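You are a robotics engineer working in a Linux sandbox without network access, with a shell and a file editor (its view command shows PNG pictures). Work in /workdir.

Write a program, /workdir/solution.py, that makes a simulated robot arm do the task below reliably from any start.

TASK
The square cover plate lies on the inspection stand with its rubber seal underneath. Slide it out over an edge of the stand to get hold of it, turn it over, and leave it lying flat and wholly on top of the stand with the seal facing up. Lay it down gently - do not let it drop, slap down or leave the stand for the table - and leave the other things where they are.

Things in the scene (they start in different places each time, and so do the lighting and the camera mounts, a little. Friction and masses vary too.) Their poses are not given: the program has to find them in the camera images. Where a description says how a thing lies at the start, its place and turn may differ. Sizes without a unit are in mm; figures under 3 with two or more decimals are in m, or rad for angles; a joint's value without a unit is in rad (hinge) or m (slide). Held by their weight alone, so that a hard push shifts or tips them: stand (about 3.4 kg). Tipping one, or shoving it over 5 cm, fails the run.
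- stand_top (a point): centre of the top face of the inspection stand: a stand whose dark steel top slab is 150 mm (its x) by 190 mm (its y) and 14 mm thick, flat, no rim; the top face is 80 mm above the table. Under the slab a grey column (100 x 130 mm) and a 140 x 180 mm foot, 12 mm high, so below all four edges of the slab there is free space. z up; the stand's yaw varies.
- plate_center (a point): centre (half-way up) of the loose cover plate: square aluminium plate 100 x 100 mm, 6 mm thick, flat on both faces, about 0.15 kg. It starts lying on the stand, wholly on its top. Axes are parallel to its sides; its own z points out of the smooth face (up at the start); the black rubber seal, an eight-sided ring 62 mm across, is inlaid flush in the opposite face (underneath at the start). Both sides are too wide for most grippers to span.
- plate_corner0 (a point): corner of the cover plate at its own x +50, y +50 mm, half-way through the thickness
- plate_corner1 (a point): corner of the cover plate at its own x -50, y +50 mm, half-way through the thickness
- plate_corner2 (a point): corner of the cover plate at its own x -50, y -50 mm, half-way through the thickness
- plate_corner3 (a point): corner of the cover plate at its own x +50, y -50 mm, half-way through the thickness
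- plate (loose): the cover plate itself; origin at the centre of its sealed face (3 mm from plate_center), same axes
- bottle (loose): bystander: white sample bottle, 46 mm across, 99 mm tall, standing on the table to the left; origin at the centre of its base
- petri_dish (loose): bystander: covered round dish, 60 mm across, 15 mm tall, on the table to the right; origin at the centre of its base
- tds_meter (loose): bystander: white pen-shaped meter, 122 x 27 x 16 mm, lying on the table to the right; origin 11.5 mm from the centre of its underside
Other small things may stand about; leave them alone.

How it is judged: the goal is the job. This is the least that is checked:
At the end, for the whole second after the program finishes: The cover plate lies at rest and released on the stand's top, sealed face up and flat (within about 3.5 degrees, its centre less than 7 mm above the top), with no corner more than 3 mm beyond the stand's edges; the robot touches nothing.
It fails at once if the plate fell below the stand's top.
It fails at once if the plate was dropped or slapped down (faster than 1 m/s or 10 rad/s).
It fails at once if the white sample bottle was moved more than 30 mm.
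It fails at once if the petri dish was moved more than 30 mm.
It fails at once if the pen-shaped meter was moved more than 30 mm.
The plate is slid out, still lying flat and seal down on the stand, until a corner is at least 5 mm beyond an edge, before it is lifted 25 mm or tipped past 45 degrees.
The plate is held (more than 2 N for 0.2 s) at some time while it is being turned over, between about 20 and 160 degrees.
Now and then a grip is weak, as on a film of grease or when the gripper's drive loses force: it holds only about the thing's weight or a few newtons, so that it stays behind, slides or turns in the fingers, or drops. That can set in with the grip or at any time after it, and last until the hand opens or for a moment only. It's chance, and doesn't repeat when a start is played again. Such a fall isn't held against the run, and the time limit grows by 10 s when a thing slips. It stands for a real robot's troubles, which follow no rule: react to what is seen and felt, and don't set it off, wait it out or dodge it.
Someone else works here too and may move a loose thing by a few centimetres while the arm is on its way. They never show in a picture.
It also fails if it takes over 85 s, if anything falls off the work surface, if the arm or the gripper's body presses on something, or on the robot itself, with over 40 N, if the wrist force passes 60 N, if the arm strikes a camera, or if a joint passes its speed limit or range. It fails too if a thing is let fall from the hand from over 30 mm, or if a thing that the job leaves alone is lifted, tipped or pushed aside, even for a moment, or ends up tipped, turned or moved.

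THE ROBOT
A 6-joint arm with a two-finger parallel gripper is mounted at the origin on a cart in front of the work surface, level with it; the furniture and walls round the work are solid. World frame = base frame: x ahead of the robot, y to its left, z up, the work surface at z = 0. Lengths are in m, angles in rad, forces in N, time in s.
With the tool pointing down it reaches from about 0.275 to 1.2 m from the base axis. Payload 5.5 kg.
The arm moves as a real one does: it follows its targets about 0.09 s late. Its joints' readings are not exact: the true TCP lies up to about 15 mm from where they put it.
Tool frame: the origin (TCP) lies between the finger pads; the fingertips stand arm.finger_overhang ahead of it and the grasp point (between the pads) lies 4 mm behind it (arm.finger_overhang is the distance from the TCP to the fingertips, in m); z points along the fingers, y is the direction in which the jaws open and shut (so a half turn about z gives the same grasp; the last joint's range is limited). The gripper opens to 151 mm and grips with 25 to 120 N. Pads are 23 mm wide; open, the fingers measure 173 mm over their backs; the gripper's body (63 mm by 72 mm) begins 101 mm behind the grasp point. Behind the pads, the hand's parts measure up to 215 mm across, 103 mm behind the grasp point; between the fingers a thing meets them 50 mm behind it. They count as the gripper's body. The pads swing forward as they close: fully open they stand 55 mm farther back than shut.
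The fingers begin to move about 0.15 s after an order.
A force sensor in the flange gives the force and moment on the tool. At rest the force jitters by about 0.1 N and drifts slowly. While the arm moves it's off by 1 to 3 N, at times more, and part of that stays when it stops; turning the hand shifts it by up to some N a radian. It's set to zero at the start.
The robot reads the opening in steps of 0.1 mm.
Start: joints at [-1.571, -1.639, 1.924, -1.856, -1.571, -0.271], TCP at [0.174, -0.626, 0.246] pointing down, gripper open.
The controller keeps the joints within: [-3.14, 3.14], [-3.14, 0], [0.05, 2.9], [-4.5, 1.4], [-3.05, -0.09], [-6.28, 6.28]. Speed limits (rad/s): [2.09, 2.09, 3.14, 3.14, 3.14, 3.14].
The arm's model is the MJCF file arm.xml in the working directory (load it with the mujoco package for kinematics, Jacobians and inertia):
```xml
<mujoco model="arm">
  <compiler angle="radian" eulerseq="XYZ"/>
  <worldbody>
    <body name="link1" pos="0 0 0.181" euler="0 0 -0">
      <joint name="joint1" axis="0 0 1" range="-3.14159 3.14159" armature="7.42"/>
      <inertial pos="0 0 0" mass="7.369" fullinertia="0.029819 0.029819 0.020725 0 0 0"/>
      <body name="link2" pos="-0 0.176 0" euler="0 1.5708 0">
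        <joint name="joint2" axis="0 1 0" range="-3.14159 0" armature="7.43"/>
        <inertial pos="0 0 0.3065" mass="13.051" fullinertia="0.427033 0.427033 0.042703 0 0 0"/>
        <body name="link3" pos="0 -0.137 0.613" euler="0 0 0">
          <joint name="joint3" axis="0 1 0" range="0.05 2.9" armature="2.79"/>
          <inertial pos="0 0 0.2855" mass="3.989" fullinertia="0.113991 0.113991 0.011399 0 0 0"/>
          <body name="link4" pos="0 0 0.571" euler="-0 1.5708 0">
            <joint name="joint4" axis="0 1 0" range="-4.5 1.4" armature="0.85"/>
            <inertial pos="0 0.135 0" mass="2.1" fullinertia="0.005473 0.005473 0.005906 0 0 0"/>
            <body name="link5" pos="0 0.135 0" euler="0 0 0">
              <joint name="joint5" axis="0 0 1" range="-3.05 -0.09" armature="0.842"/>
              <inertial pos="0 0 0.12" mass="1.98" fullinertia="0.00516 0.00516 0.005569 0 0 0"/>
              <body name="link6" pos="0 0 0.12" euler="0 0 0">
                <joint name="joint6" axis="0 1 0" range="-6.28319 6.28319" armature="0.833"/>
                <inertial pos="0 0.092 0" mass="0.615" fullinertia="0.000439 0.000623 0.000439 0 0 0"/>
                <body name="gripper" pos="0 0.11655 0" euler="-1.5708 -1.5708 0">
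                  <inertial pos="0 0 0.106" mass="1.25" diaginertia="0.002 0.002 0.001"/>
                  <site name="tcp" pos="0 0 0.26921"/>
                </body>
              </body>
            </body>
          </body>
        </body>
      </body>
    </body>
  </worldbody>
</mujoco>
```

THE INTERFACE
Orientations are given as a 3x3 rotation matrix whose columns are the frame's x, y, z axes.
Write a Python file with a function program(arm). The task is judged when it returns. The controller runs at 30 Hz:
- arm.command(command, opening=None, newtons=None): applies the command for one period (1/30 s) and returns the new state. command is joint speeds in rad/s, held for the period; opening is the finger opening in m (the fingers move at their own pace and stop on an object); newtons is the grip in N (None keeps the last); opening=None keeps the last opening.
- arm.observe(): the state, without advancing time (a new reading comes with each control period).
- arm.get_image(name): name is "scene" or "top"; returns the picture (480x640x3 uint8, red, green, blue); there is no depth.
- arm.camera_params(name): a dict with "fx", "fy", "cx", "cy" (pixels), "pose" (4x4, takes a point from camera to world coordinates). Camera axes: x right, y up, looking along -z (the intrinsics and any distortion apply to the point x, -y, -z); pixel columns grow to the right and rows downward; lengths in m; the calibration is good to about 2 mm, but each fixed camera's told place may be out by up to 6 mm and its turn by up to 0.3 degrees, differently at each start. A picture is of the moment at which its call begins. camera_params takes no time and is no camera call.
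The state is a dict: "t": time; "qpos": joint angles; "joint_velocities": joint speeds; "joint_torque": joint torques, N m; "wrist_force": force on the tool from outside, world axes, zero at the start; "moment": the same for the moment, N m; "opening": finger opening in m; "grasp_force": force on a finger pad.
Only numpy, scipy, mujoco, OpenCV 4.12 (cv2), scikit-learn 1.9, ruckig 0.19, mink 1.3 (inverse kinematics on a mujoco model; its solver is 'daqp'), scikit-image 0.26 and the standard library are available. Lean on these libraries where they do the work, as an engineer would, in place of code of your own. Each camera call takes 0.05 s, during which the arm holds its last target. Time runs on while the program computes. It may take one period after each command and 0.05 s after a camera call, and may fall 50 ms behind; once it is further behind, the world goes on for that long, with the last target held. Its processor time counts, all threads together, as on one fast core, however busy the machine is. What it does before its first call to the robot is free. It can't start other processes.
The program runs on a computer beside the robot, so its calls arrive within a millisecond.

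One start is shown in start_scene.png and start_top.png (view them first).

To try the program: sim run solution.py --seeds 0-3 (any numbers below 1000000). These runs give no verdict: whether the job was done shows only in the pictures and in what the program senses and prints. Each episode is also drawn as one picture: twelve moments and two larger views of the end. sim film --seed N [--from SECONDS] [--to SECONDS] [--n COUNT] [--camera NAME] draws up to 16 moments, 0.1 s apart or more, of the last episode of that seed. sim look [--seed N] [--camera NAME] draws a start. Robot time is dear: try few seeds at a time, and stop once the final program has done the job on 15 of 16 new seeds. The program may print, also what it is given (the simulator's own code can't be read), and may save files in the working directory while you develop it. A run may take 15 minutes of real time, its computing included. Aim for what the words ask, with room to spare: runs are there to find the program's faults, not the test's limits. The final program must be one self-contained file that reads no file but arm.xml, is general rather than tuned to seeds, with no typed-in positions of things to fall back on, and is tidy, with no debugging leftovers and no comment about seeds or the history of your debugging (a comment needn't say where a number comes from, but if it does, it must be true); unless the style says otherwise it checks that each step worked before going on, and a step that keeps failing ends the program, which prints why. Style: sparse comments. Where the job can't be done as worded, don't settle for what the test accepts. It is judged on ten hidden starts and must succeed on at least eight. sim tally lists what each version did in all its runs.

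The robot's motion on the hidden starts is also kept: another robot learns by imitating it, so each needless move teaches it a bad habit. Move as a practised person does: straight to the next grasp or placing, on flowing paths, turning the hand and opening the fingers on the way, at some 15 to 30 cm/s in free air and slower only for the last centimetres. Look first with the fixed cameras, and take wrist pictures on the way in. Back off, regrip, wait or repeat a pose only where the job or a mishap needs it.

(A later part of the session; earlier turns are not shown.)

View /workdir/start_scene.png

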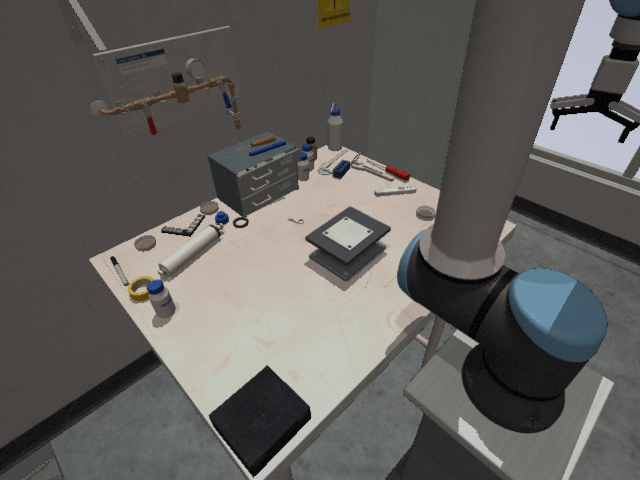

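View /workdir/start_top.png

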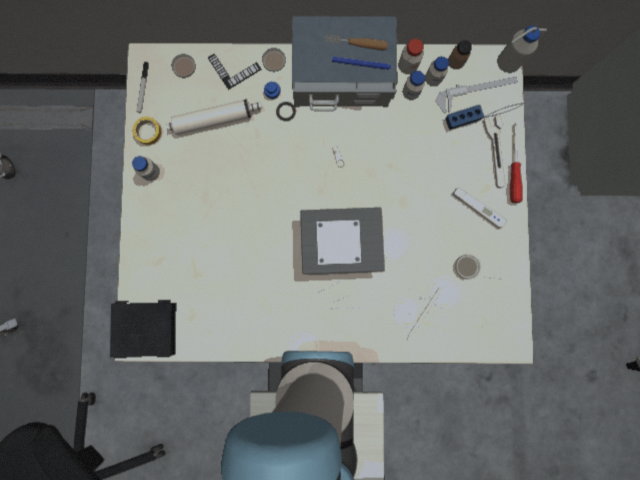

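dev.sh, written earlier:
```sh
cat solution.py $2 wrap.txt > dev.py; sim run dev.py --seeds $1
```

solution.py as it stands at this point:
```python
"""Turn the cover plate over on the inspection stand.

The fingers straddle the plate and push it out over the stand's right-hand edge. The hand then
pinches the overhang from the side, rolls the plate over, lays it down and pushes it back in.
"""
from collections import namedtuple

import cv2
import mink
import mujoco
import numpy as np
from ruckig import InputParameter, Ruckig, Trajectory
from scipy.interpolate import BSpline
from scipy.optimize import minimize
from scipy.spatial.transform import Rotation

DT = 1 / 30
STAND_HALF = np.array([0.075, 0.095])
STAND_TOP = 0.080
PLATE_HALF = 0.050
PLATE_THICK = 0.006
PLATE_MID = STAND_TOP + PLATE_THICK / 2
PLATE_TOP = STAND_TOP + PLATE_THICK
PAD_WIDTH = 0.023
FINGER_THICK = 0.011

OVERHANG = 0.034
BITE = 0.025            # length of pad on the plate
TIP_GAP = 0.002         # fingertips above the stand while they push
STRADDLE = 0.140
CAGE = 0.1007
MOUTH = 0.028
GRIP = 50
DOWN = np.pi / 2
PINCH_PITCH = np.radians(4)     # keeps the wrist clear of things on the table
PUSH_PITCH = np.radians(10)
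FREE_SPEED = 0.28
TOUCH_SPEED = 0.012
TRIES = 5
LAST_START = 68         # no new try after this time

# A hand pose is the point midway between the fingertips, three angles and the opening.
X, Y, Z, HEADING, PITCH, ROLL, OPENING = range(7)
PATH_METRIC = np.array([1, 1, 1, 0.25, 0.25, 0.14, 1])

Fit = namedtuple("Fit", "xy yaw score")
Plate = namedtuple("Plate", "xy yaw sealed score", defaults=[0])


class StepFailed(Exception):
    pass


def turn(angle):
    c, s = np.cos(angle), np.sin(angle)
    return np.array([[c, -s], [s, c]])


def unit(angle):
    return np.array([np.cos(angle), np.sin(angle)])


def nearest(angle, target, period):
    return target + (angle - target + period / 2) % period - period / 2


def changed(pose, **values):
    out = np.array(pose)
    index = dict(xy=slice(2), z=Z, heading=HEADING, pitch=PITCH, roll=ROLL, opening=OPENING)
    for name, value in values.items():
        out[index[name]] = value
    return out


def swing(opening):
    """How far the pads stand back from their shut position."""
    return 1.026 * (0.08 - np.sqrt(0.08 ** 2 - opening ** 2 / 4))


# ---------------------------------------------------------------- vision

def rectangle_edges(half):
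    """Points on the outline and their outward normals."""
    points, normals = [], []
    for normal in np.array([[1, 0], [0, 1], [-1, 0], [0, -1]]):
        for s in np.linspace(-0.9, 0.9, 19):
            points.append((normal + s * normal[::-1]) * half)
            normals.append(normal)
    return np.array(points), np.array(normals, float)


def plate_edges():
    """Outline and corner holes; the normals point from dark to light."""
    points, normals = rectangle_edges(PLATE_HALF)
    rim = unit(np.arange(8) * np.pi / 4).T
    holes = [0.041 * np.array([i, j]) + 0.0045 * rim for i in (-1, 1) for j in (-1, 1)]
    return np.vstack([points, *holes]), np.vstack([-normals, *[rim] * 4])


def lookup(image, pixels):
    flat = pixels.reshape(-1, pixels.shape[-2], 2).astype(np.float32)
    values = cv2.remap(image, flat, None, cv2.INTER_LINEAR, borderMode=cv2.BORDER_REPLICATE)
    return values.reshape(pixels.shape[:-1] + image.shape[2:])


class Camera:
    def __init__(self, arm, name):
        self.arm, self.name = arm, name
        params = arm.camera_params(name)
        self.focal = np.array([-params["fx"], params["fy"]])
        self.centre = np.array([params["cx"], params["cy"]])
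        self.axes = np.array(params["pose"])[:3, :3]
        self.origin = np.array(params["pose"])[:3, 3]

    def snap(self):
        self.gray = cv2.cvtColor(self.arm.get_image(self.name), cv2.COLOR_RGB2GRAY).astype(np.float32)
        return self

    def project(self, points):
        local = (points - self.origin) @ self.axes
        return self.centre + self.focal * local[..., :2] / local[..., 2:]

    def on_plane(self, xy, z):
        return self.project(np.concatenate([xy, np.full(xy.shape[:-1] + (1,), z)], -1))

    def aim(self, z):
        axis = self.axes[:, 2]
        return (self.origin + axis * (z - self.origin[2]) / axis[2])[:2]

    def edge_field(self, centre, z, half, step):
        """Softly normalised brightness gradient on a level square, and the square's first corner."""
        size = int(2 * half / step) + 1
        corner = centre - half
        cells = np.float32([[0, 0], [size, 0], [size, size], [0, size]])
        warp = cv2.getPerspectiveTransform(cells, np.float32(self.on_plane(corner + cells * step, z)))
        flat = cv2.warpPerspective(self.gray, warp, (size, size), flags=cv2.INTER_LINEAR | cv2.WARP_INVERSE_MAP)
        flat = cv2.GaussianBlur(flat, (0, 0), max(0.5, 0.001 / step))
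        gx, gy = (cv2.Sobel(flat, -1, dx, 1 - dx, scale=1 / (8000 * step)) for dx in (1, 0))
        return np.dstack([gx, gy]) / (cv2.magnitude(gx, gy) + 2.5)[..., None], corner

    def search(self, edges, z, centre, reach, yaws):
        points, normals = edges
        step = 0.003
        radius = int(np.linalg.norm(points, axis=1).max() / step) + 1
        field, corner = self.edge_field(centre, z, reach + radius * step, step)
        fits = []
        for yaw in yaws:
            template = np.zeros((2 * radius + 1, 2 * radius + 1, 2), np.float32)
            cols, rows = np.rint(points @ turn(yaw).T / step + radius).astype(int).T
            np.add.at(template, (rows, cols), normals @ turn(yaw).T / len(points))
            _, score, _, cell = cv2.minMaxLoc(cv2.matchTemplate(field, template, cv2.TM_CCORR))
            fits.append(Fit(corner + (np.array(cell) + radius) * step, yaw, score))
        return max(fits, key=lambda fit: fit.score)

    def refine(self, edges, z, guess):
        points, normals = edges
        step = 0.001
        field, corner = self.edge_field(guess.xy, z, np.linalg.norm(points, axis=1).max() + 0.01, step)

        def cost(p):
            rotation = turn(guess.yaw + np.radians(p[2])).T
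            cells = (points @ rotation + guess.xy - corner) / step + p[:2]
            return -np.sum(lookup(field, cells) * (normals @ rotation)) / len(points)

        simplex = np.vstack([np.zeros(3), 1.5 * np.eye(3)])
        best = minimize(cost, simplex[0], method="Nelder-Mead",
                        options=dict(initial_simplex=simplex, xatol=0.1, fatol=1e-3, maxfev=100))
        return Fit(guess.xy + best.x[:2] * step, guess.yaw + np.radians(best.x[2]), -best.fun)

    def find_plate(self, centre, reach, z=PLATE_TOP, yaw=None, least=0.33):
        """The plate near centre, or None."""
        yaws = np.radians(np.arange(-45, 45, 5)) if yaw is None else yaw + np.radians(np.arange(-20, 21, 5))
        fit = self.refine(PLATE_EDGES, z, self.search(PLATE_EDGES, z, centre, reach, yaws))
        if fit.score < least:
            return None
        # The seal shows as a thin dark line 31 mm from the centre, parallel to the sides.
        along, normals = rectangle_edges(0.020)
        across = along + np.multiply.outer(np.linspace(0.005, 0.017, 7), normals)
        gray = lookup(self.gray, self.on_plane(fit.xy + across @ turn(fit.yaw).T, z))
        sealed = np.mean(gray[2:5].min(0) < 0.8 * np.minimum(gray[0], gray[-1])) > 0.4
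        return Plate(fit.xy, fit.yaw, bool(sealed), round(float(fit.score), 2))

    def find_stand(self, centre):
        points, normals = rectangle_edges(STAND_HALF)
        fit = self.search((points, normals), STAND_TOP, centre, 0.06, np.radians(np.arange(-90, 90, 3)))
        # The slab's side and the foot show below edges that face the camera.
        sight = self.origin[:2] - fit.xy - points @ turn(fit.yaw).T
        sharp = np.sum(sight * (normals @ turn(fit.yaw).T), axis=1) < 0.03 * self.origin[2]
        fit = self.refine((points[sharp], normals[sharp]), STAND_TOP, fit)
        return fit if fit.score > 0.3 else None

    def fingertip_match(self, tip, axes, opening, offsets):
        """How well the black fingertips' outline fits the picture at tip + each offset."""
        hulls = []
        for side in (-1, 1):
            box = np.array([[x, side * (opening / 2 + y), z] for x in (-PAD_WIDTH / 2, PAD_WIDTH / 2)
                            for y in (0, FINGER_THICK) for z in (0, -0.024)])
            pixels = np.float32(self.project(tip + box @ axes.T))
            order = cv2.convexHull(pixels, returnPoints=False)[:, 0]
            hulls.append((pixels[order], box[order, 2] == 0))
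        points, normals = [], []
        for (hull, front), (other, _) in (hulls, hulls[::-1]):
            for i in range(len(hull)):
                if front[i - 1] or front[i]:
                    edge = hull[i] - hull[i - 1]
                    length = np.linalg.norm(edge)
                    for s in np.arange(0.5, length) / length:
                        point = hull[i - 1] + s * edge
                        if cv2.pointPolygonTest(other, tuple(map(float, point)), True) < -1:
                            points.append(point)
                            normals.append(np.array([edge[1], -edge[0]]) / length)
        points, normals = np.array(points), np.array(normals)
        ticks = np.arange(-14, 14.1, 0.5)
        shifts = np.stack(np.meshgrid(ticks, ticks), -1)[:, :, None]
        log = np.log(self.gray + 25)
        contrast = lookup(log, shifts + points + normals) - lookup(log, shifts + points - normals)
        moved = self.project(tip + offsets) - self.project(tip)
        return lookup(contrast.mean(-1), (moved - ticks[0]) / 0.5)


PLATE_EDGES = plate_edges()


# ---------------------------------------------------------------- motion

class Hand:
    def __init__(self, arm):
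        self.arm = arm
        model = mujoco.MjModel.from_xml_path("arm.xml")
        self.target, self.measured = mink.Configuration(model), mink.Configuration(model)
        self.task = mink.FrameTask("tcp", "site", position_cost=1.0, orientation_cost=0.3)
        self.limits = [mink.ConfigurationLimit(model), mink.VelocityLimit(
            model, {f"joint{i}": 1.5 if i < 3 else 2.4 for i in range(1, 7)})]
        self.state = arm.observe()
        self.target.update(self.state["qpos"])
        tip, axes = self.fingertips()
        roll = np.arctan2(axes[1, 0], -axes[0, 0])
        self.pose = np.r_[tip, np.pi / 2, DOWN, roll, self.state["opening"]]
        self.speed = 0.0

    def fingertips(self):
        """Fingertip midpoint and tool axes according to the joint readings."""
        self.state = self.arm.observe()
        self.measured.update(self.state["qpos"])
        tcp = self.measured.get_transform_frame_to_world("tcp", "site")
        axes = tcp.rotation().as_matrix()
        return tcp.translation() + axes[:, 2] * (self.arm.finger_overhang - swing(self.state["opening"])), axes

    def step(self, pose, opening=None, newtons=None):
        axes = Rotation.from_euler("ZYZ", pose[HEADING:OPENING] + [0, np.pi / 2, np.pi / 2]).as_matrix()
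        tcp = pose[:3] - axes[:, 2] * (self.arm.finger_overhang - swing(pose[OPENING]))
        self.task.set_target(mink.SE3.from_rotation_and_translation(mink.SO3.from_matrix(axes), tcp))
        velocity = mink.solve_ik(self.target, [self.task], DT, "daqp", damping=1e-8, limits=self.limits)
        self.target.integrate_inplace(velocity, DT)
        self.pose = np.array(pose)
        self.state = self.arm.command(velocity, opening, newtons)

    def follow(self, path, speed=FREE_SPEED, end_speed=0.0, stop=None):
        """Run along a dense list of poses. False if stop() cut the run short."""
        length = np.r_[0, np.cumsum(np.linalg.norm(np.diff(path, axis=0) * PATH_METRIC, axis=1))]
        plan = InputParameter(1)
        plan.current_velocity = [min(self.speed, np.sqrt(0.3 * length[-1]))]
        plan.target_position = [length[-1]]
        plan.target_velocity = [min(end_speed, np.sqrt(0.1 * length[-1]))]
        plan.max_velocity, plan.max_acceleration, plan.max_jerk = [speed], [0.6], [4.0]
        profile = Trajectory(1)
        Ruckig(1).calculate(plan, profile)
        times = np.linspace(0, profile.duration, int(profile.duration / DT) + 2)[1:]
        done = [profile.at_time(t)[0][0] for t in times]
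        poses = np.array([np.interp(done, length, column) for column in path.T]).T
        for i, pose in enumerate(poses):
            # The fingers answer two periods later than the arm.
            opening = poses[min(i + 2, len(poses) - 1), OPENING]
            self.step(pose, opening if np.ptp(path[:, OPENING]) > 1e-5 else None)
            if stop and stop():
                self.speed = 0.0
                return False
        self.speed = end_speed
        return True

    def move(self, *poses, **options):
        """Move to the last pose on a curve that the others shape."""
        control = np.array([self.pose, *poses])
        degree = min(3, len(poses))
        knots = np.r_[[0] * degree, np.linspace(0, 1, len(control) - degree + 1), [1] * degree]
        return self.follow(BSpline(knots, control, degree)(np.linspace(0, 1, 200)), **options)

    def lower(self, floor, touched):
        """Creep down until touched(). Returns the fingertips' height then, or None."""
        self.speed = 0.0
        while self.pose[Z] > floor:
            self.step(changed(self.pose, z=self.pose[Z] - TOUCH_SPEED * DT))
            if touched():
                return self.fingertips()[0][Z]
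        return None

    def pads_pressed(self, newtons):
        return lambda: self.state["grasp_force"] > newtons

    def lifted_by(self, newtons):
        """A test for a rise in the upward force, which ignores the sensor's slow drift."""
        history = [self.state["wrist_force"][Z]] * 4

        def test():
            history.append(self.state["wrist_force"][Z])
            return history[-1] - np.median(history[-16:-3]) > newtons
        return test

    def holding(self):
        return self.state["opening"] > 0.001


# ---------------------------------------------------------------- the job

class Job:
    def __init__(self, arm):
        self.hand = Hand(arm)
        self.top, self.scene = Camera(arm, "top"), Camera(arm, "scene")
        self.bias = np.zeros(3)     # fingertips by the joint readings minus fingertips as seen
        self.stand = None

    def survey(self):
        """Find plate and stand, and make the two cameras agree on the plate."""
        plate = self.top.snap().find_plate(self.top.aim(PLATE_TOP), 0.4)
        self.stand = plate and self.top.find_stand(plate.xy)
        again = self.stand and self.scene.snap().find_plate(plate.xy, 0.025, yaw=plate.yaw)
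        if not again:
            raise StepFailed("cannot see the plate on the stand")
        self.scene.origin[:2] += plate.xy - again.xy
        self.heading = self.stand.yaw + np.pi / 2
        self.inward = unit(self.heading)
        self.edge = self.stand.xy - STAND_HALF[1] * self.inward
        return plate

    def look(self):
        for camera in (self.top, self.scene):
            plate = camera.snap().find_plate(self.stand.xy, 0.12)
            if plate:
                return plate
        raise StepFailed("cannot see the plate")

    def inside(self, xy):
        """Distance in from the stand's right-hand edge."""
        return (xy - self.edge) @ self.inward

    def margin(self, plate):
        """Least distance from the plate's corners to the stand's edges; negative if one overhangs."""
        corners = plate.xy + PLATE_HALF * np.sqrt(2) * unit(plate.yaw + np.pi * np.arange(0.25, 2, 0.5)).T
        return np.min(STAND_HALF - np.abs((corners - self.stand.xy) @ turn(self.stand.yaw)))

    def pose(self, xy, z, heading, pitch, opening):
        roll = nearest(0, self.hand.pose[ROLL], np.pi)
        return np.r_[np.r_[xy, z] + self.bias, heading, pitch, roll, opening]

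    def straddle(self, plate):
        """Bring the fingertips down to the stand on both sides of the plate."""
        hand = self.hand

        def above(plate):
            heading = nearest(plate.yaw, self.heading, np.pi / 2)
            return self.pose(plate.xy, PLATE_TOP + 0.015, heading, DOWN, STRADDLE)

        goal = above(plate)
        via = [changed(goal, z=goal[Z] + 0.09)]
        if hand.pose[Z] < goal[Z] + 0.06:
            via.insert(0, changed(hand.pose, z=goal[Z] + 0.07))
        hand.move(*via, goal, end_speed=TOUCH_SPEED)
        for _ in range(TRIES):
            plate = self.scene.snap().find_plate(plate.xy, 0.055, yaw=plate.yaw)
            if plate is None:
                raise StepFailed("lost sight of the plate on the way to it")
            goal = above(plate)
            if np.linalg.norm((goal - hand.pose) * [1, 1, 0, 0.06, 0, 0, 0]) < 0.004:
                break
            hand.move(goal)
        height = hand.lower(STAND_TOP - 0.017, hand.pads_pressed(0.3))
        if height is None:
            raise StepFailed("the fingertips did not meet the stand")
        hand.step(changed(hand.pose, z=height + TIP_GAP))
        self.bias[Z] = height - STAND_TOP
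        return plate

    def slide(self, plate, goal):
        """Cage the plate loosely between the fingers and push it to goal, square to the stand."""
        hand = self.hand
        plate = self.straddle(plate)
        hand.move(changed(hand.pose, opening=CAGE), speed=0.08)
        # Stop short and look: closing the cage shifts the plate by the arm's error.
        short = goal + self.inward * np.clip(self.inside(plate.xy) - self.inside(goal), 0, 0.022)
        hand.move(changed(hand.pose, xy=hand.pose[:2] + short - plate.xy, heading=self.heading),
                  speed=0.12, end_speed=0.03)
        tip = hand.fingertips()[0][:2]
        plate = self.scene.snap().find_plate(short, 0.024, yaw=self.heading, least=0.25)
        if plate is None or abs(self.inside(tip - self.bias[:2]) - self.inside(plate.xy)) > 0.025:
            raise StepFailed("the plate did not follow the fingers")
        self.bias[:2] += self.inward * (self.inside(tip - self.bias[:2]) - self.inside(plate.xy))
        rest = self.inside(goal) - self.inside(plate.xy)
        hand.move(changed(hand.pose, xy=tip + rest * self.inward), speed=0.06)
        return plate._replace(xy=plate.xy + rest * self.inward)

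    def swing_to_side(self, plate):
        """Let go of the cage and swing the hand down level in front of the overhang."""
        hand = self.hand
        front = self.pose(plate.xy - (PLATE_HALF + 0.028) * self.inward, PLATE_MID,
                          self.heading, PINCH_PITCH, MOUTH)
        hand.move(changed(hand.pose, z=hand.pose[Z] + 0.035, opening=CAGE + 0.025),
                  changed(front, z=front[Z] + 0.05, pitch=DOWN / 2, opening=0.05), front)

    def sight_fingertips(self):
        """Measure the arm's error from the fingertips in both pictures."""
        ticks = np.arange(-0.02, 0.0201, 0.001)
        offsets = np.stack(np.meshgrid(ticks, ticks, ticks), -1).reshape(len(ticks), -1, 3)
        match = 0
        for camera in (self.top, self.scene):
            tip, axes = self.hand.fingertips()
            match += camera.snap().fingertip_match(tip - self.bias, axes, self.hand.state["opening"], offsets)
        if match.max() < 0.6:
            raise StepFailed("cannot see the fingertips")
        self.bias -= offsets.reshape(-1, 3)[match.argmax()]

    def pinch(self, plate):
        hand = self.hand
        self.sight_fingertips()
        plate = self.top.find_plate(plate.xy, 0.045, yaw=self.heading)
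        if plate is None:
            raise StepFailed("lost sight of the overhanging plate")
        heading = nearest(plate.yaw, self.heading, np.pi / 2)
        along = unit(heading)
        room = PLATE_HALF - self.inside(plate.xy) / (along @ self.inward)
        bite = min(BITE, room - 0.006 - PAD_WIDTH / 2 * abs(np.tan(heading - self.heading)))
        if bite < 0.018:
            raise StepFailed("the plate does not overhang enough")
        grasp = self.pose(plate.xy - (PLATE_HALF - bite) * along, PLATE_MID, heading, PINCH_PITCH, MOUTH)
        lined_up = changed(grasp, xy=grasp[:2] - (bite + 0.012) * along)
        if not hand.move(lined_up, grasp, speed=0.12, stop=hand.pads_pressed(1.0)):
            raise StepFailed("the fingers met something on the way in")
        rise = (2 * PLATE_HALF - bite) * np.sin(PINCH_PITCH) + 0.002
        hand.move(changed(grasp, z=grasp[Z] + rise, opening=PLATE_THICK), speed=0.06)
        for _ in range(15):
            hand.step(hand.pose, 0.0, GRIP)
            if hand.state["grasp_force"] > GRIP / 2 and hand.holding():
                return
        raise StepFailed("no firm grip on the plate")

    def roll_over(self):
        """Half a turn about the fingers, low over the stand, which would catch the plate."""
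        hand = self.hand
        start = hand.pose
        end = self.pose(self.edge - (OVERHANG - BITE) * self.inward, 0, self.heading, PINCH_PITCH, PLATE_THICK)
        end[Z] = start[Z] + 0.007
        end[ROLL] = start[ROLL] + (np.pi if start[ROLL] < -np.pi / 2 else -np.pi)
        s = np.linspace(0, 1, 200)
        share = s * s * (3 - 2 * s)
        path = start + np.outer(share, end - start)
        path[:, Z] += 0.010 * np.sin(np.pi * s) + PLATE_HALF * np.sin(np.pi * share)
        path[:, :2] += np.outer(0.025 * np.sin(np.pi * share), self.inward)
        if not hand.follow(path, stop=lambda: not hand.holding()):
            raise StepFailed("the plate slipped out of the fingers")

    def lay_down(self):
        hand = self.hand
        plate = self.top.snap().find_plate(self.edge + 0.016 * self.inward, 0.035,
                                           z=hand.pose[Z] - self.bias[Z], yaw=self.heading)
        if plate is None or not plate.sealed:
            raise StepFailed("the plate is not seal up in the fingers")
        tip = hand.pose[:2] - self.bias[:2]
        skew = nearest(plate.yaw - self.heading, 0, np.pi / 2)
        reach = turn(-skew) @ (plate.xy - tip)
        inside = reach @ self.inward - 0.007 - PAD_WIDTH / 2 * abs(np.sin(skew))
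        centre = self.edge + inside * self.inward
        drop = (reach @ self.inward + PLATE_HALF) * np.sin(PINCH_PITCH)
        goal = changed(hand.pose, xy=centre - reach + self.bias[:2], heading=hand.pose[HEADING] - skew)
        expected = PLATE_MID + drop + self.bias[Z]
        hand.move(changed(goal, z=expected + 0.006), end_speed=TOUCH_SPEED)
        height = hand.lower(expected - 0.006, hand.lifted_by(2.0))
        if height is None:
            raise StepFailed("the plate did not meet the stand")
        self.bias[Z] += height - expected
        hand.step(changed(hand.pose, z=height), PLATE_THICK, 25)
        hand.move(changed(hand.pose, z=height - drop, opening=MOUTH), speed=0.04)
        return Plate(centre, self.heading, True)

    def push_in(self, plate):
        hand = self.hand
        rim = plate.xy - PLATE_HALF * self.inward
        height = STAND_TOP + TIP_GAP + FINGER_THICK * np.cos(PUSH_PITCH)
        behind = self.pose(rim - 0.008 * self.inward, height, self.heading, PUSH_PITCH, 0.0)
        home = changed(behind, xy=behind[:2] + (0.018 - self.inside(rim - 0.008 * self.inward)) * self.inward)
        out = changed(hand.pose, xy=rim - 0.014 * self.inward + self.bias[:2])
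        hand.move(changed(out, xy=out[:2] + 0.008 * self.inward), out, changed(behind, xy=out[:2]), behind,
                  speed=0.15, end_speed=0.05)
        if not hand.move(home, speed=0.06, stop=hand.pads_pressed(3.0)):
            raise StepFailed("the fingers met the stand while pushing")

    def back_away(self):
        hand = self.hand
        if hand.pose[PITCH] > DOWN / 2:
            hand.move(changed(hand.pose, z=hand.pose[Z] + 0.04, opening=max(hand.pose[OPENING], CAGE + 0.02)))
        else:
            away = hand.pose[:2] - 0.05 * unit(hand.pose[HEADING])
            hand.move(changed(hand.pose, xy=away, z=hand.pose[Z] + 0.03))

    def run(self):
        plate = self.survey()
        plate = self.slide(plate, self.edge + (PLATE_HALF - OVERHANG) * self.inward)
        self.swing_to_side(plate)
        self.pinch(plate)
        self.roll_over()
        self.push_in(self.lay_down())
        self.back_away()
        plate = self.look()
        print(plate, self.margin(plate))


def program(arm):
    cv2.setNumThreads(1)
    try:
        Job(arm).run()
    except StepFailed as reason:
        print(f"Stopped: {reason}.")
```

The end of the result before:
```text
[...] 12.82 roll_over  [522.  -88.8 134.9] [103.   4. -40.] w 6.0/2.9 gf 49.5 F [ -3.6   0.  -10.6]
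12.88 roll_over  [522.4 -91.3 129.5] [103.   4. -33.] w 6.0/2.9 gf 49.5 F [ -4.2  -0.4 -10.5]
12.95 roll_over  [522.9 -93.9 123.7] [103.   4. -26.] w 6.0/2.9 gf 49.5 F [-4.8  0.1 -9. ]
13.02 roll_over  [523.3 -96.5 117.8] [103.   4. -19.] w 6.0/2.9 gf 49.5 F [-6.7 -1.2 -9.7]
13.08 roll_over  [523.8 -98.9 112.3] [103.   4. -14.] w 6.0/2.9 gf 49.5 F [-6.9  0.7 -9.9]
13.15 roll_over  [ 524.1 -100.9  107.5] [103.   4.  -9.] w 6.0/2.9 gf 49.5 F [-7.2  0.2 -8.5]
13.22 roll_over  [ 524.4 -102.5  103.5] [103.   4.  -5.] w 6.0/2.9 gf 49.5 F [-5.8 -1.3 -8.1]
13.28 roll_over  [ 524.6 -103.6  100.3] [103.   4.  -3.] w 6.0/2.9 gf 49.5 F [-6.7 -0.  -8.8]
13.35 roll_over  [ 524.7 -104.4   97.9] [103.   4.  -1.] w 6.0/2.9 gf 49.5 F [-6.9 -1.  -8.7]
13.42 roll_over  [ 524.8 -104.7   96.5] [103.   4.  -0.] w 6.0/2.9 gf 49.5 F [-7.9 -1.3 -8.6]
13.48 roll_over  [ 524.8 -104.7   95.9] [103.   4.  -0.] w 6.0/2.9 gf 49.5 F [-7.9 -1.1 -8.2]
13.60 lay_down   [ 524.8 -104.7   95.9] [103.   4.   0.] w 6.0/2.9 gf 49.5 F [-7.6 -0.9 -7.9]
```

```bash
cd /workdir; python - <<'E'
s=open('solution.py').read()
def rep(a,b):
    global s
    assert s.count(a)==1,(a,s.count(a)); s=s.replace(a,b)
rep('''Plate = namedtuple("Plate", "xy yaw sealed score", defaults=[0])''','''Plate = namedtuple("Plate", "xy yaw z sealed")''')
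rep('''def plate_edges():
    """Outline and corner holes; the normals point from dark to light."""
    points, normals = rectangle_edges(PLATE_HALF)
    rim = unit(np.arange(8) * np.pi / 4).T
    holes = [0.041 * np.array([i, j]) + 0.0045 * rim for i in (-1, 1) for j in (-1, 1)]
    return np.vstack([points, *holes]), np.vstack([-normals, *[rim] * 4])
''','''def hole_edges():
    rim = unit(np.arange(8) * np.pi / 4).T
    holes = [0.041 * np.array([i, j]) + 0.0045 * rim for i in (-1, 1) for j in (-1, 1)]
    return np.vstack(holes), np.vstack([rim] * 4)


def plate_edges():
    """Outline and corner holes; the normals point from dark to light."""
    (outline, outward), (holes, rims) = rectangle_edges(PLATE_HALF), hole_edges()
    return np.vstack([outline, holes]), np.vstack([-outward, rims])
''')
rep('''PLATE_EDGES = plate_edges()


''','')
rep('''yaw=None, least=0.33):
        """The plate near centre, or None."""
''','''yaw=None, least=0.35):
        """The plate with its upper face at height z near centre, or None."""
        # Against the light table only the holes show.
        edges, least = (plate_edges(), least) if z > STAND_TOP / 2 else (hole_edges(), 0.65)
''')
rep("self.refine(PLATE_EDGES, z, self.search(PLATE_EDGES, z,","self.refine(edges, z, self.search(edges, z,")
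rep("Plate(fit.xy, fit.yaw, bool(sealed), round(float(fit.score), 2))","Plate(fit.xy, fit.yaw, z, sealed)")
rep("TOUCH_SPEED = 0.012","TOUCH_SPEED = 0.015")
rep("GRIP = 50\n","GRIP = 50\nLIGHT_GRIP = 25\nFEEL = 0.03             # pad force that counts as contact\n")
rep("LAST_START = 68 ","LAST_START = 65 ")
s=s[:s.index("class Job:")]+'''class Job:
    def __init__(self, arm):
        self.hand = Hand(arm)
        self.top, self.scene = Camera(arm, "top"), Camera(arm, "scene")
        self.bias = np.zeros(3)     # fingertips by the joint readings minus fingertips as seen
        self.stand = self.heading = self.inward = self.edge = None

    def survey(self):
        """Find plate and stand, and make the two cameras agree on the plate."""
        self.top.snap()
        self.scene.snap()
        plate = self.top.find_plate(self.top.aim(PLATE_TOP), 0.35, least=0.5)
        stand = plate and self.top.find_stand(plate.xy)
        again = stand and self.scene.find_plate(plate.xy, 0.025, yaw=plate.yaw)
        if not again:
            raise StepFailed("cannot see the plate on the stand")
        self.scene.origin[:2] += plate.xy - again.xy
        self.set_stand(stand)
        return plate

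    def set_stand(self, stand):
        self.stand = stand
        self.heading = stand.yaw + np.pi / 2
        self.inward = unit(self.heading)
        self.edge = stand.xy - STAND_HALF[1] * self.inward

    def look(self):
        """The plate, lying flat on the stand or beside it on the table."""
        self.set_stand(self.top.snap().find_stand(self.stand.xy) or self.stand)
        for camera in (self.top, self.scene):
            if camera is self.scene:
                camera.snap()
            plate = camera.find_plate(self.stand.xy, 0.11, least=0.45)
            if plate and self.depth(plate.xy) > 0:
                return plate
        for camera in (self.top, self.scene):
            plate = camera.find_plate(self.stand.xy, 0.28, z=PLATE_THICK)
            if plate and self.depth(plate.xy) < 0:
                return plate
        raise StepFailed("cannot see the plate lying flat")

    def inside(self, xy):
        """Distance in from the stand's right-hand edge."""
        return (xy - self.edge) @ self.inward

    def depth(self, xy):
        """Distance in from the stand's nearest edge; negative outside."""
        return np.min(STAND_HALF - np.abs((xy - self.stand.xy) @ turn(self.stand.yaw)), axis=-1)

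    def margin(self, plate):
        corners = plate.xy + PLATE_HALF * np.sqrt(2) * unit(plate.yaw + np.pi * np.arange(0.25, 2, 0.5)).T
        return self.depth(corners).min()

    def skew(self, plate):
        return nearest(plate.yaw - self.heading, 0, np.pi / 2)

    def bite(self, plate):
        """Length of pad that fits on the overhang with the lower finger clear of the slab."""
        skew = abs(self.skew(plate))
        room = PLATE_HALF - self.inside(plate.xy) / np.cos(skew)
        return min(BITE, room - 0.006 - PAD_WIDTH / 2 * np.tan(skew))

    def can_pinch(self, plate):
        off_centre = abs((plate.xy - self.edge) @ unit(self.stand.yaw))
        return self.bite(plate) > 0.018 and abs(self.skew(plate)) < MAX_SKEW and off_centre < 0.035

    def pose(self, xy, z, heading, pitch, opening):
        roll = nearest(0, self.hand.pose[ROLL], np.pi)
        return np.r_[np.r_[xy, z] + self.bias, heading, pitch, roll, opening]

    def straddle(self, plate, heading):
        """Bring the fingertips down on both sides of the plate and close in on it, just off the surface."""
        hand = self.hand

        def above(plate):
            return self.pose(plate.xy, plate.z + 0.018, nearest(plate.yaw, heading, np.pi / 2), DOWN, STRADDLE)

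        goal = above(plate)
        clear = PLATE_TOP + 0.1
        via = [changed(goal, z=clear)] * (1 if plate.z > STAND_TOP else 3)
        if hand.pose[PITCH] < DOWN / 2 or plate.z < STAND_TOP:
            via.insert(0, changed(hand.pose, z=clear))
        if not hand.move(*via, goal, end_speed=TOUCH_SPEED, stop=hand.pads_pressed(3.0)):
            raise StepFailed("the fingers met something on the way to the plate")
        for _ in range(TRIES):
            plate = self.scene.snap().find_plate(plate.xy, 0.055, plate.z, plate.yaw) or plate
            goal = above(plate)
            if np.linalg.norm((goal - hand.pose) * [1, 1, 0, 0.1, 0, 0, 0]) < 0.004:
                break
            hand.move(goal, end_speed=TOUCH_SPEED)

        surface = plate.z - PLATE_THICK
        height = hand.lower(surface - 0.018, hand.pads_pressed(0.3))
        if height is None:
            raise StepFailed("the fingertips did not meet the surface")
        hand.step(changed(hand.pose, z=height + TIP_GAP), newtons=LIGHT_GRIP)
        self.bias[Z] = height - surface
        if not hand.move(changed(hand.pose, opening=CAGE), speed=0.08,
                         stop=lambda: CAGE + 0.005 < hand.state["opening"] < STRADDLE - 0.002
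                         and hand.state["grasp_force"] > 5):
            raise StepFailed("the fingers caught on something beside the plate")
        return plate

    def slide(self, plate, goal):
        """Push the plate to goal, square to the stand, caged loosely between the fingers."""
        hand = self.hand
        plate = self.straddle(plate, self.heading)
        # The cage has centred the plate, which shows the arm's error along the jaws.
        plate = self.scene.snap().find_plate(plate.xy, 0.024, yaw=plate.yaw)
        if plate is None:
            raise StepFailed("lost sight of the plate between the fingers")
        jaws = unit(hand.pose[HEADING])
        self.bias[:2] += jaws * ((hand.pose[:2] - self.bias[:2] - plate.xy) @ jaws)
        travel = goal - plate.xy
        if abs(travel @ unit(self.stand.yaw)) > 0.02:
            # Moving it sideways takes a little friction on its edges.
            hand.move(changed(hand.pose, opening=2 * PLATE_HALF - 0.0005))
        felt = []
        hand.move(changed(hand.pose, xy=hand.pose[:2] + travel, heading=self.heading), speed=0.12,
                  stop=lambda: felt.append(hand.state["grasp_force"] > FEEL))
        if np.mean(felt) < 0.3:
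            raise StepFailed("the plate did not follow the fingers")
        return plate._replace(xy=goal, yaw=self.heading)

    def fetch(self, plate):
        """Lift a fallen plate by its edges from the table to the middle of the stand."""
        hand = self.hand
        outline = rectangle_edges(np.array([STRADDLE / 2 + 0.035, 0.028]))[0]
        options = self.heading + self.skew(plate) + np.array([0, np.pi / 2])
        room = [-self.depth(plate.xy + outline @ turn(heading).T).max() for heading in options]
        if max(room) < 0.005:
            raise StepFailed("the plate lies too close to the stand to be picked up")
        plate = self.straddle(plate, options[np.argmax(room)])
        hand.move(changed(hand.pose, opening=2 * PLATE_HALF - 0.002))
        if not hand.squeeze():
            raise StepFailed("no firm grip on the plate's edges")
        heading = nearest(self.heading, hand.pose[HEADING], np.pi / 2)
        goal = self.pose(self.stand.xy, STAND_TOP + 0.012, heading, DOWN, hand.pose[OPENING])
        clear = STAND_TOP + 0.05
        if not hand.move(*[changed(hand.pose, z=clear)] * 3, changed(goal, z=clear), goal, end_speed=TOUCH_SPEED,
                         stop=lambda: hand.state["opening"] < 1.8 * PLATE_HALF):
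            raise StepFailed("the plate slipped out of the fingers")
        height = hand.lower(goal[Z] - 0.018, hand.lifted_by(2.5))
        hand.step(changed(hand.pose, z=height or hand.pose[Z]), 2 * PLATE_HALF + 0.004, LIGHT_GRIP)
        hand.move(changed(hand.pose, opening=CAGE + 0.005), speed=0.02)

    def come_level(self, plate):
        """Bring the hand, nearly level, in front of the overhang."""
        hand = self.hand
        front = self.pose(plate.xy - (PLATE_HALF + 0.028) * self.inward, PLATE_MID,
                          self.heading, PINCH_PITCH, MOUTH)
        via = []
        if hand.pose[PITCH] > DOWN / 2:
            via = [changed(hand.pose, z=front[Z] + 0.035, opening=CAGE + 0.025),
                   changed(front, z=front[Z] + 0.05, pitch=DOWN / 2, opening=0.05)]
        hand.move(*via, front)

    def sight_fingertips(self):
        """Measure the arm's error from the fingertips in both pictures."""
        ticks = np.arange(-0.02, 0.0201, 0.001)
        offsets = np.stack(np.meshgrid(ticks, ticks, ticks), -1).reshape(len(ticks), -1, 3)
        match = 0
        for camera in (self.top, self.scene):
            tip, axes = self.hand.fingertips()
            match += camera.snap().fingertip_match(tip - self.bias, axes, self.hand.state["opening"], offsets)
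        if match.max() < 0.6:
            raise StepFailed("cannot see the fingertips")
        self.bias -= offsets.reshape(-1, 3)[match.argmax()]

    def pinch(self, plate):
        hand = self.hand
        self.sight_fingertips()
        plate = self.top.find_plate(plate.xy, 0.045, yaw=self.heading)
        if plate is None or not self.can_pinch(plate):
            raise StepFailed("the plate does not overhang as it should")
        heading, bite = self.heading + self.skew(plate), self.bite(plate)
        grasp = self.pose(plate.xy - (PLATE_HALF - bite) * unit(heading), PLATE_MID, heading, PINCH_PITCH, MOUTH)
        lined_up = changed(grasp, xy=grasp[:2] - (bite + 0.012) * unit(heading))
        if not hand.move(lined_up, grasp, speed=0.12, stop=hand.pads_pressed(1.0)):
            raise StepFailed("the fingers met something on the way in")
        # Rise while closing, so that the pitched pads do not press the far edge on the stand.
        rise = (2 * PLATE_HALF - bite) * np.sin(PINCH_PITCH) + 0.002
        for _ in range(3):
            hand.move(changed(grasp, z=grasp[Z] + rise, opening=PLATE_THICK), speed=0.06)
            if hand.squeeze():
                return
            hand.step(hand.pose, PLATE_THICK, LIGHT_GRIP)
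            hand.move(grasp, speed=0.04)
        raise StepFailed("no firm grip on the plate")

    def roll_over(self):
        """Half a turn about the fingers, low over the stand, which would catch the plate."""
        hand = self.hand
        start = hand.pose
        end = self.pose(self.edge - 0.007 * self.inward, 0, self.heading, PINCH_PITCH, PLATE_THICK)
        end[Z] = start[Z] + 0.004
        end[ROLL] = start[ROLL] + (np.pi if start[ROLL] < -np.pi / 2 else -np.pi)
        s = np.linspace(0, 1, 200)
        share = s * s * (3 - 2 * s)
        path = start + np.outer(share, end - start)
        path[:, Z] += 0.008 * np.sin(np.pi * s) + PLATE_HALF * np.sin(np.pi * share)
        path[:, :2] += np.outer(0.025 * np.sin(np.pi * share), self.inward)
        if not hand.follow(path, stop=lambda: not hand.holding()):
            raise StepFailed("the plate slipped out of the fingers")

    def lay_down(self):
        """Set the far edge on the stand, then let the opening lower finger set the near edge down."""
        hand = self.hand
        tip = hand.pose[:3] - self.bias
        expected = Plate(tip[:2] + (PLATE_HALF - BITE) * self.inward, self.heading, tip[Z], True)
        plate = self.top.snap().find_plate(expected.xy, 0.04, tip[Z]) or expected
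        # The plate may have shifted or turned in the fingers.
        twist = -np.clip(self.skew(plate), -MAX_SKEW, MAX_SKEW)
        reach = turn(twist) @ (plate.xy - tip[:2])
        centre = self.edge + (reach @ self.inward - 0.007 - PAD_WIDTH / 2 * abs(np.sin(twist))) * self.inward
        landing = PLATE_MID + (reach @ self.inward + PLATE_HALF) * np.sin(PINCH_PITCH)
        goal = self.pose(centre - reach, landing + 0.004, self.heading + twist, PINCH_PITCH, PLATE_THICK)
        hand.move(goal, end_speed=TOUCH_SPEED)
        height = hand.lower(goal[Z] - 0.009, hand.lifted_by(1.5))
        hand.step(changed(hand.pose, z=height or hand.pose[Z]), PLATE_THICK, LIGHT_GRIP)

        # The lower pad is level with the stand's top at the moment the plate leaves it.
        loaded = [STAND_TOP + self.bias[Z]]

        def note_pad_height():
            if hand.state["grasp_force"] > FEEL:
                tip_height = hand.fingertips()[0][Z] - hand.state["opening"] / 2
                loaded.append(tip_height + (PLATE_HALF - reach @ self.inward) * np.sin(PINCH_PITCH) - 0.0005)

        hand.move(changed(hand.pose, z=PLATE_MID + self.bias[Z], opening=MOUTH), speed=0.04, stop=note_pad_height)
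        if hand.state["grasp_force"] > FEEL:
            raise StepFailed("the plate still rests on a finger")
        self.bias[Z] = loaded[-1] - STAND_TOP
        return Plate(centre, plate.yaw + twist, PLATE_TOP, plate.sealed)

    def push_in(self, plate):
        """Draw the fingers off the plate, shut them and push it wholly on to the stand."""
        hand = self.hand
        if not plate.sealed or abs(self.skew(plate)) > np.radians(6):
            raise StepFailed("the plate does not lie seal up and square to the edge")
        rim = plate.xy - PLATE_HALF * self.inward
        height = STAND_TOP + TIP_GAP + FINGER_THICK * np.cos(PUSH_PITCH)
        behind = self.pose(rim - 0.008 * self.inward, height, self.heading, PUSH_PITCH, 0.0)
        home = self.pose(self.edge + 0.020 * self.inward, height, self.heading, PUSH_PITCH, 0.0)
        out = changed(hand.pose, xy=behind[:2] - 0.006 * self.inward)
        hand.move(changed(out, xy=out[:2] + 0.008 * self.inward), out, changed(behind, xy=out[:2]), behind,
                  speed=0.15, end_speed=0.05)
        if not hand.move(home, speed=0.06, stop=hand.pads_pressed(4.0)):
            raise StepFailed("the fingers met the stand while pushing")

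    def back_away(self):
        """Clear the plate, and the cameras' view of it."""
        hand = self.hand
        if hand.pose[PITCH] > DOWN / 2:
            up = changed(hand.pose, z=max(hand.pose[Z], PLATE_TOP + 0.06), opening=max(hand.pose[OPENING], 0.125))
            hand.move(up, up, changed(up, xy=self.edge - 0.05 * self.inward, heading=self.heading, pitch=DOWN * 0.7))
        else:
            out = changed(hand.pose, xy=hand.pose[:2] - (self.inside(hand.pose[:2]) + 0.06) * self.inward)
            hand.move(out, changed(out, z=hand.pose[Z] + 0.03))

    def advance(self, plate):
        """Do what is left of the job from the way the plate lies."""
        if plate.z < STAND_TOP:
            self.fetch(plate)
        elif plate.sealed:
            self.slide(plate, self.stand.xy)
        else:
            if not self.can_pinch(plate):
                plate = self.slide(plate, self.edge + (PLATE_HALF - OVERHANG) * self.inward)
            self.come_level(plate)
            self.pinch(plate)
            self.roll_over()
            self.push_in(self.lay_down())

    def run(self):
        plate = self.survey()
        for _ in range(TRIES):
            try:
                self.advance(plate)
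            except StepFailed as reason:
                print(f"Step failed: {reason}.")
            self.back_away()
            plate = self.look()
            if plate.sealed and self.margin(plate) > 0.004:
                print(f"Done: the plate lies seal up, {1000 * self.margin(plate):.0f} mm inside the stand's edges.")
                return
            if self.hand.state["t"] > LAST_START:
                raise StepFailed("no time left for another try")
        raise StepFailed(f"the plate is not in place after {TRIES} tries")


def program(arm):
    cv2.setNumThreads(1)
    try:
        Job(arm).run()
    except StepFailed as reason:
        print(f"Stopped: {reason}.")
'''
rep('''    def holding(self):
        return self.state["opening"] > 0.001
''','''    def holding(self):
        return self.state["opening"] > 0.001

    def squeeze(self):
        """Grip; False if no firm grip on a thing comes of it."""
        for _ in range(15):
            self.step(self.pose, max(0.0, self.pose[OPENING] - 0.02), GRIP)
            if self.state["grasp_force"] > 0.8 * GRIP and self.holding():
                return True
        return False
''')
rep("FREE_SPEED =","MAX_SKEW = np.radians(15)\nFREE_SPEED =")
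open('solution.py','w').write(s)
w=open('wrap.txt').read().replace('swing_to_side','come_level')
w+='''
_refine=Camera.refine
def _r(self,e,z,g):
    f=_refine(self,e,z,g); self.arm.ev.append(f'{self.name[0]}{f.score:.2f}'); return f
Camera.refine=_r
_fm=Camera.fingertip_match
def _f(self,*a):
    m=_fm(self,*a); self.arm.ev.append(f'F{m.max():.2f}'); return m
Camera.fingertip_match=_f
'''
w=w.replace('-> {r}"); sp.tag=old','-> {r} {sp.ev}"); sp.tag=old; sp.ev=[]').replace("{r[2:]}","{r.z:.3f} {bool(r.sealed)}")
open('wrap.txt','w').write(w)
E
rm d/r_*; sh dev.sh 2,14,20,43 || sh dev.sh 2
```

```text
seed 2: ran (19.11 s, 0.28 s of it while the program computed)
  peaks (forces smoothed over 0.04 s; joint_speed as a share of its limit): {'wrist_N': 31.17, 'joint_speed': 0.62}
  printed:
      0.3 survey bias [0. 0. 0.] dF [0. 0. 0.] gf 0-0 w 0.0 -> [-5.2  8.7] 6.4 0.086 False ['t0.87', 't0.82', 's0.85']
      6.0 straddle bias [0. 0. 7.] dF [23.  8. 41.] gf 0-20 w 101.0 -> [-5.7  8.8] 7.0 0.086 False ['s0.65']
      7.2 slide bias [-0.2 -1.7  7. ] dF [23.  8. 41.] gf 0-20 w 100.7 -> [ -0. -79.] 0.0 0.086 False ['s0.61']
      9.2 come_level bias [-0.2 -1.7  7. ] dF [2. 5. 3.] gf 0-0 w 28.1 -> None []
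      9.3 sight_fingertips bias [-2.2 -4.7 -1. ] dF [0. 0. 0.] gf 0-0 w 0.0 -> None ['F0.98', 'F1.21']
     11.0 pinch bias [-2.2 -4.7 -1. ] dF [1. 3. 3.] gf 0-50 w 3.1 -> None ['t0.86']
     13.3 roll_over bias [-2.2 -4.7 -1. ] dF [5. 4. 4.] gf 50-50 w 3.1 -> None []
     14.8 lay_down bias [-2.2 -4.7 -1.4] dF [2. 3. 4.] gf 0-51 w 27.6 -> [ -0.  -75.7] -0.0 0.086 True ['t0.84']
     16.8 push_in bias [-2.2 -4.7 -1.4] dF [2. 4. 2.] gf 0-1 w 0.0 -> None []
     17.7 back_away bias [-2.2 -4.7 -1.4] dF [2. 4. 3.] gf 0-0 w 0.0 -> None []
     17.8 look bias [-2.2 -4.7 -1.4] dF [0. 0. 0.] gf 0-0 w 0.0 -> [  0.  -24.5] -0.7 0.086 True ['t0.83', 't0.87']
    Done: the plate lies seal up, 20 mm inside the stand's edges.
    d/r_487_66.pkl -12.0
seed 14: ran (19.17 s, 0.27 s of it while the program computed)
  peaks (forces smoothed over 0.04 s; joint_speed as a share of its limit): {'wrist_N': 16.48, 'joint_speed': 0.62}
  printed:
      0.3 survey bias [0. 0. 0.] dF [0. 0. 0.] gf 0-0 w 0.0 -> [-1.8 22.9] 7.2 0.086 False ['t0.88', 't0.88', 's0.78']
      5.6 straddle bias [0.  0.  8.4] dF [13. 12. 23.] gf 0-11 w 101.0 -> [-1.7 24.5] 7.5 0.086 False ['s0.47']
      7.0 slide bias [  3.4 -10.8   8.4] dF [13. 12. 23.] gf 0-11 w 100.7 -> [ -0. -79.] 0.0 0.086 False ['s0.46']
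      9.1 come_level bias [  3.4 -10.8   8.4] dF [2. 2. 3.] gf 0-1 w 28.1 -> None []
      9.2 sight_fingertips bias [ 4.4 -7.8  2.4] dF [0. 0. 0.] gf 0-0 w 0.0 -> None ['F0.77', 'F0.66']
     10.9 pinch bias [ 4.4 -7.8  2.4] dF [2. 3. 3.] gf 0-50 w 3.1 -> None ['t0.59']
     13.2 roll_over bias [ 4.4 -7.8  2.4] dF [3. 3. 3.] gf 50-50 w 3.1 -> None []
     14.9 lay_down bias [ 4.4 -7.8  1.3] dF [1. 5. 4.] gf 0-51 w 27.6 -> [ -0.  -76.7] 0.0 0.086 True ['t0.61']
     16.8 push_in bias [ 4.4 -7.8  1.3] dF [2. 4. 3.] gf 0-1 w 0.0 -> None []
     17.8 back_away bias [ 4.4 -7.8  1.3] dF [2. 4. 2.] gf 0-0 w 0.0 -> None []
     17.9 look bias [ 4.4 -7.8  1.3] dF [0. 0. 0.] gf 0-0 w 0.0 -> [ -2.4 -24.1] -0.2 0.086 True ['t0.89', 't0.85']
    Done: the plate lies seal up, 21 mm inside the stand's edges.
    d/r_623_-130.pkl 10.0
seed 20: ran (18.49 s, 0.26 s of it while the program computed)
  peaks (forces smoothed over 0.04 s; joint_speed as a share of its limit): {'wrist_N': 19.26, 'joint_speed': 0.62}
  printed:
      0.3 survey bias [0. 0. 0.] dF [0. 0. 0.] gf 0-0 w 0.0 -> [  2.8 -16. ] -6.2 0.086 False ['t0.87', 't0.77', 's0.82']
      5.6 straddle bias [0.  0.  7.4] dF [17.  9. 27.] gf 0-13 w 101.0 -> [  2.9 -15.9] -6.8 0.086 False ['s0.57']
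      6.5 slide bias [0.4 3.8 7.4] dF [17.  9. 27.] gf 0-13 w 100.7 -> [  0. -79.] 0.0 0.086 False ['s0.64']
      8.6 come_level bias [0.4 3.8 7.4] dF [2. 6. 6.] gf 0-0 w 28.1 -> None []
      8.7 sight_fingertips bias [ 5.4  3.8 -0.6] dF [0. 0. 0.] gf 0-0 w 0.0 -> None ['F0.30', 'F0.82']
     10.4 pinch bias [ 5.4  3.8 -0.6] dF [2. 2. 3.] gf 0-50 w 3.1 -> None ['t0.75']
     12.7 roll_over bias [ 5.4  3.8 -0.6] dF [14.  4.  9.] gf 50-50 w 2.9 -> None []
     14.2 lay_down bias [ 5.4  3.8 -0.4] dF [1. 3. 3.] gf 0-50 w 27.6 -> [ -0.  -75.9] 0.0 0.086 True ['t0.72']
     16.1 push_in bias [ 5.4  3.8 -0.4] dF [2. 4. 3.] gf 0-1 w 0.0 -> None []
     17.1 back_away bias [ 5.4  3.8 -0.4] dF [2. 4. 2.] gf 0-0 w 0.0 -> None []
     17.2 look bias [ 5.4  3.8 -0.4] dF [0. 0. 0.] gf 0-0 w 0.0 -> [ -0.7 -24.6] -0.5 0.086 True ['t0.74', 't0.85']
    Done: the plate lies seal up, 20 mm inside the stand's edges.
    d/r_519_-61.pkl 1.0
seed 43: ran (17.9 s, 0.27 s of it while the program computed)
  peaks (forces smoothed over 0.04 s; joint_speed as a share of its limit): {'wrist_N': 9.28, 'joint_speed': 0.62}
  printed:
      0.3 survey bias [0. 0. 0.] dF [0. 0. 0.] gf 0-0 w 0.0 -> [ -1.3 -31.5] 3.3 0.086 False ['t0.87', 't0.84', 's0.79']
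      5.1 straddle bias [0.  0.  7.9] dF [ 8. 10. 14.] gf 0-7 w 101.0 -> [ -1.4 -31.1] 3.0 0.086 False ['s0.65']
      5.9 slide bias [ 1.4 -6.1  7.9] dF [ 8. 11. 14.] gf 0-7 w 100.7 -> [  0. -79.] 0.0 0.086 False ['s0.64']
      8.0 come_level bias [ 1.4 -6.1  7.9] dF [3. 2. 5.] gf 0-1 w 28.1 -> None []
      8.1 sight_fingertips bias [ 3.4 -4.1 -1.1] dF [0. 0. 0.] gf 0-0 w 0.0 -> None ['F0.82', 'F0.80']
      9.8 pinch bias [ 3.4 -4.1 -1.1] dF [1. 2. 3.] gf 0-50 w 3.1 -> None ['t0.57']
     12.1 roll_over bias [ 3.4 -4.1 -1.1] dF [5. 3. 6.] gf 50-50 w 3.1 -> None []
     13.6 lay_down bias [ 3.4 -4.1 -0. ] dF [1. 4. 4.] gf 0-51 w 27.6 -> [ -0.  -76.4] -0.0 0.086 True ['t0.62']
     15.5 push_in bias [ 3.4 -4.1 -0. ] dF [2. 4. 4.] gf 0-1 w 0.0 -> None []
     16.5 back_away bias [ 3.4 -4.1 -0. ] dF [2. 3. 3.] gf 0-0 w 0.0 -> None []
     16.6 look bias [ 3.4 -4.1 -0. ] dF [0. 0. 0.] gf 0-0 w 0.0 -> [  0.7 -24.7] -0.2 0.086 True ['t0.83', 't0.86']
    Done: the plate lies seal up, 20 mm inside the stand's edges.
    d/r_454_-171.pkl 10.0
seed 2 drawn, picture: /workdir/pics/film_18_2.png
seed 14 drawn, picture: /workdir/pics/film_18_14.png
seed 20 drawn, picture: /workdir/pics/film_18_20.png
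seed 43 drawn, picture: /workdir/pics/film_18_43.png
4 run
```

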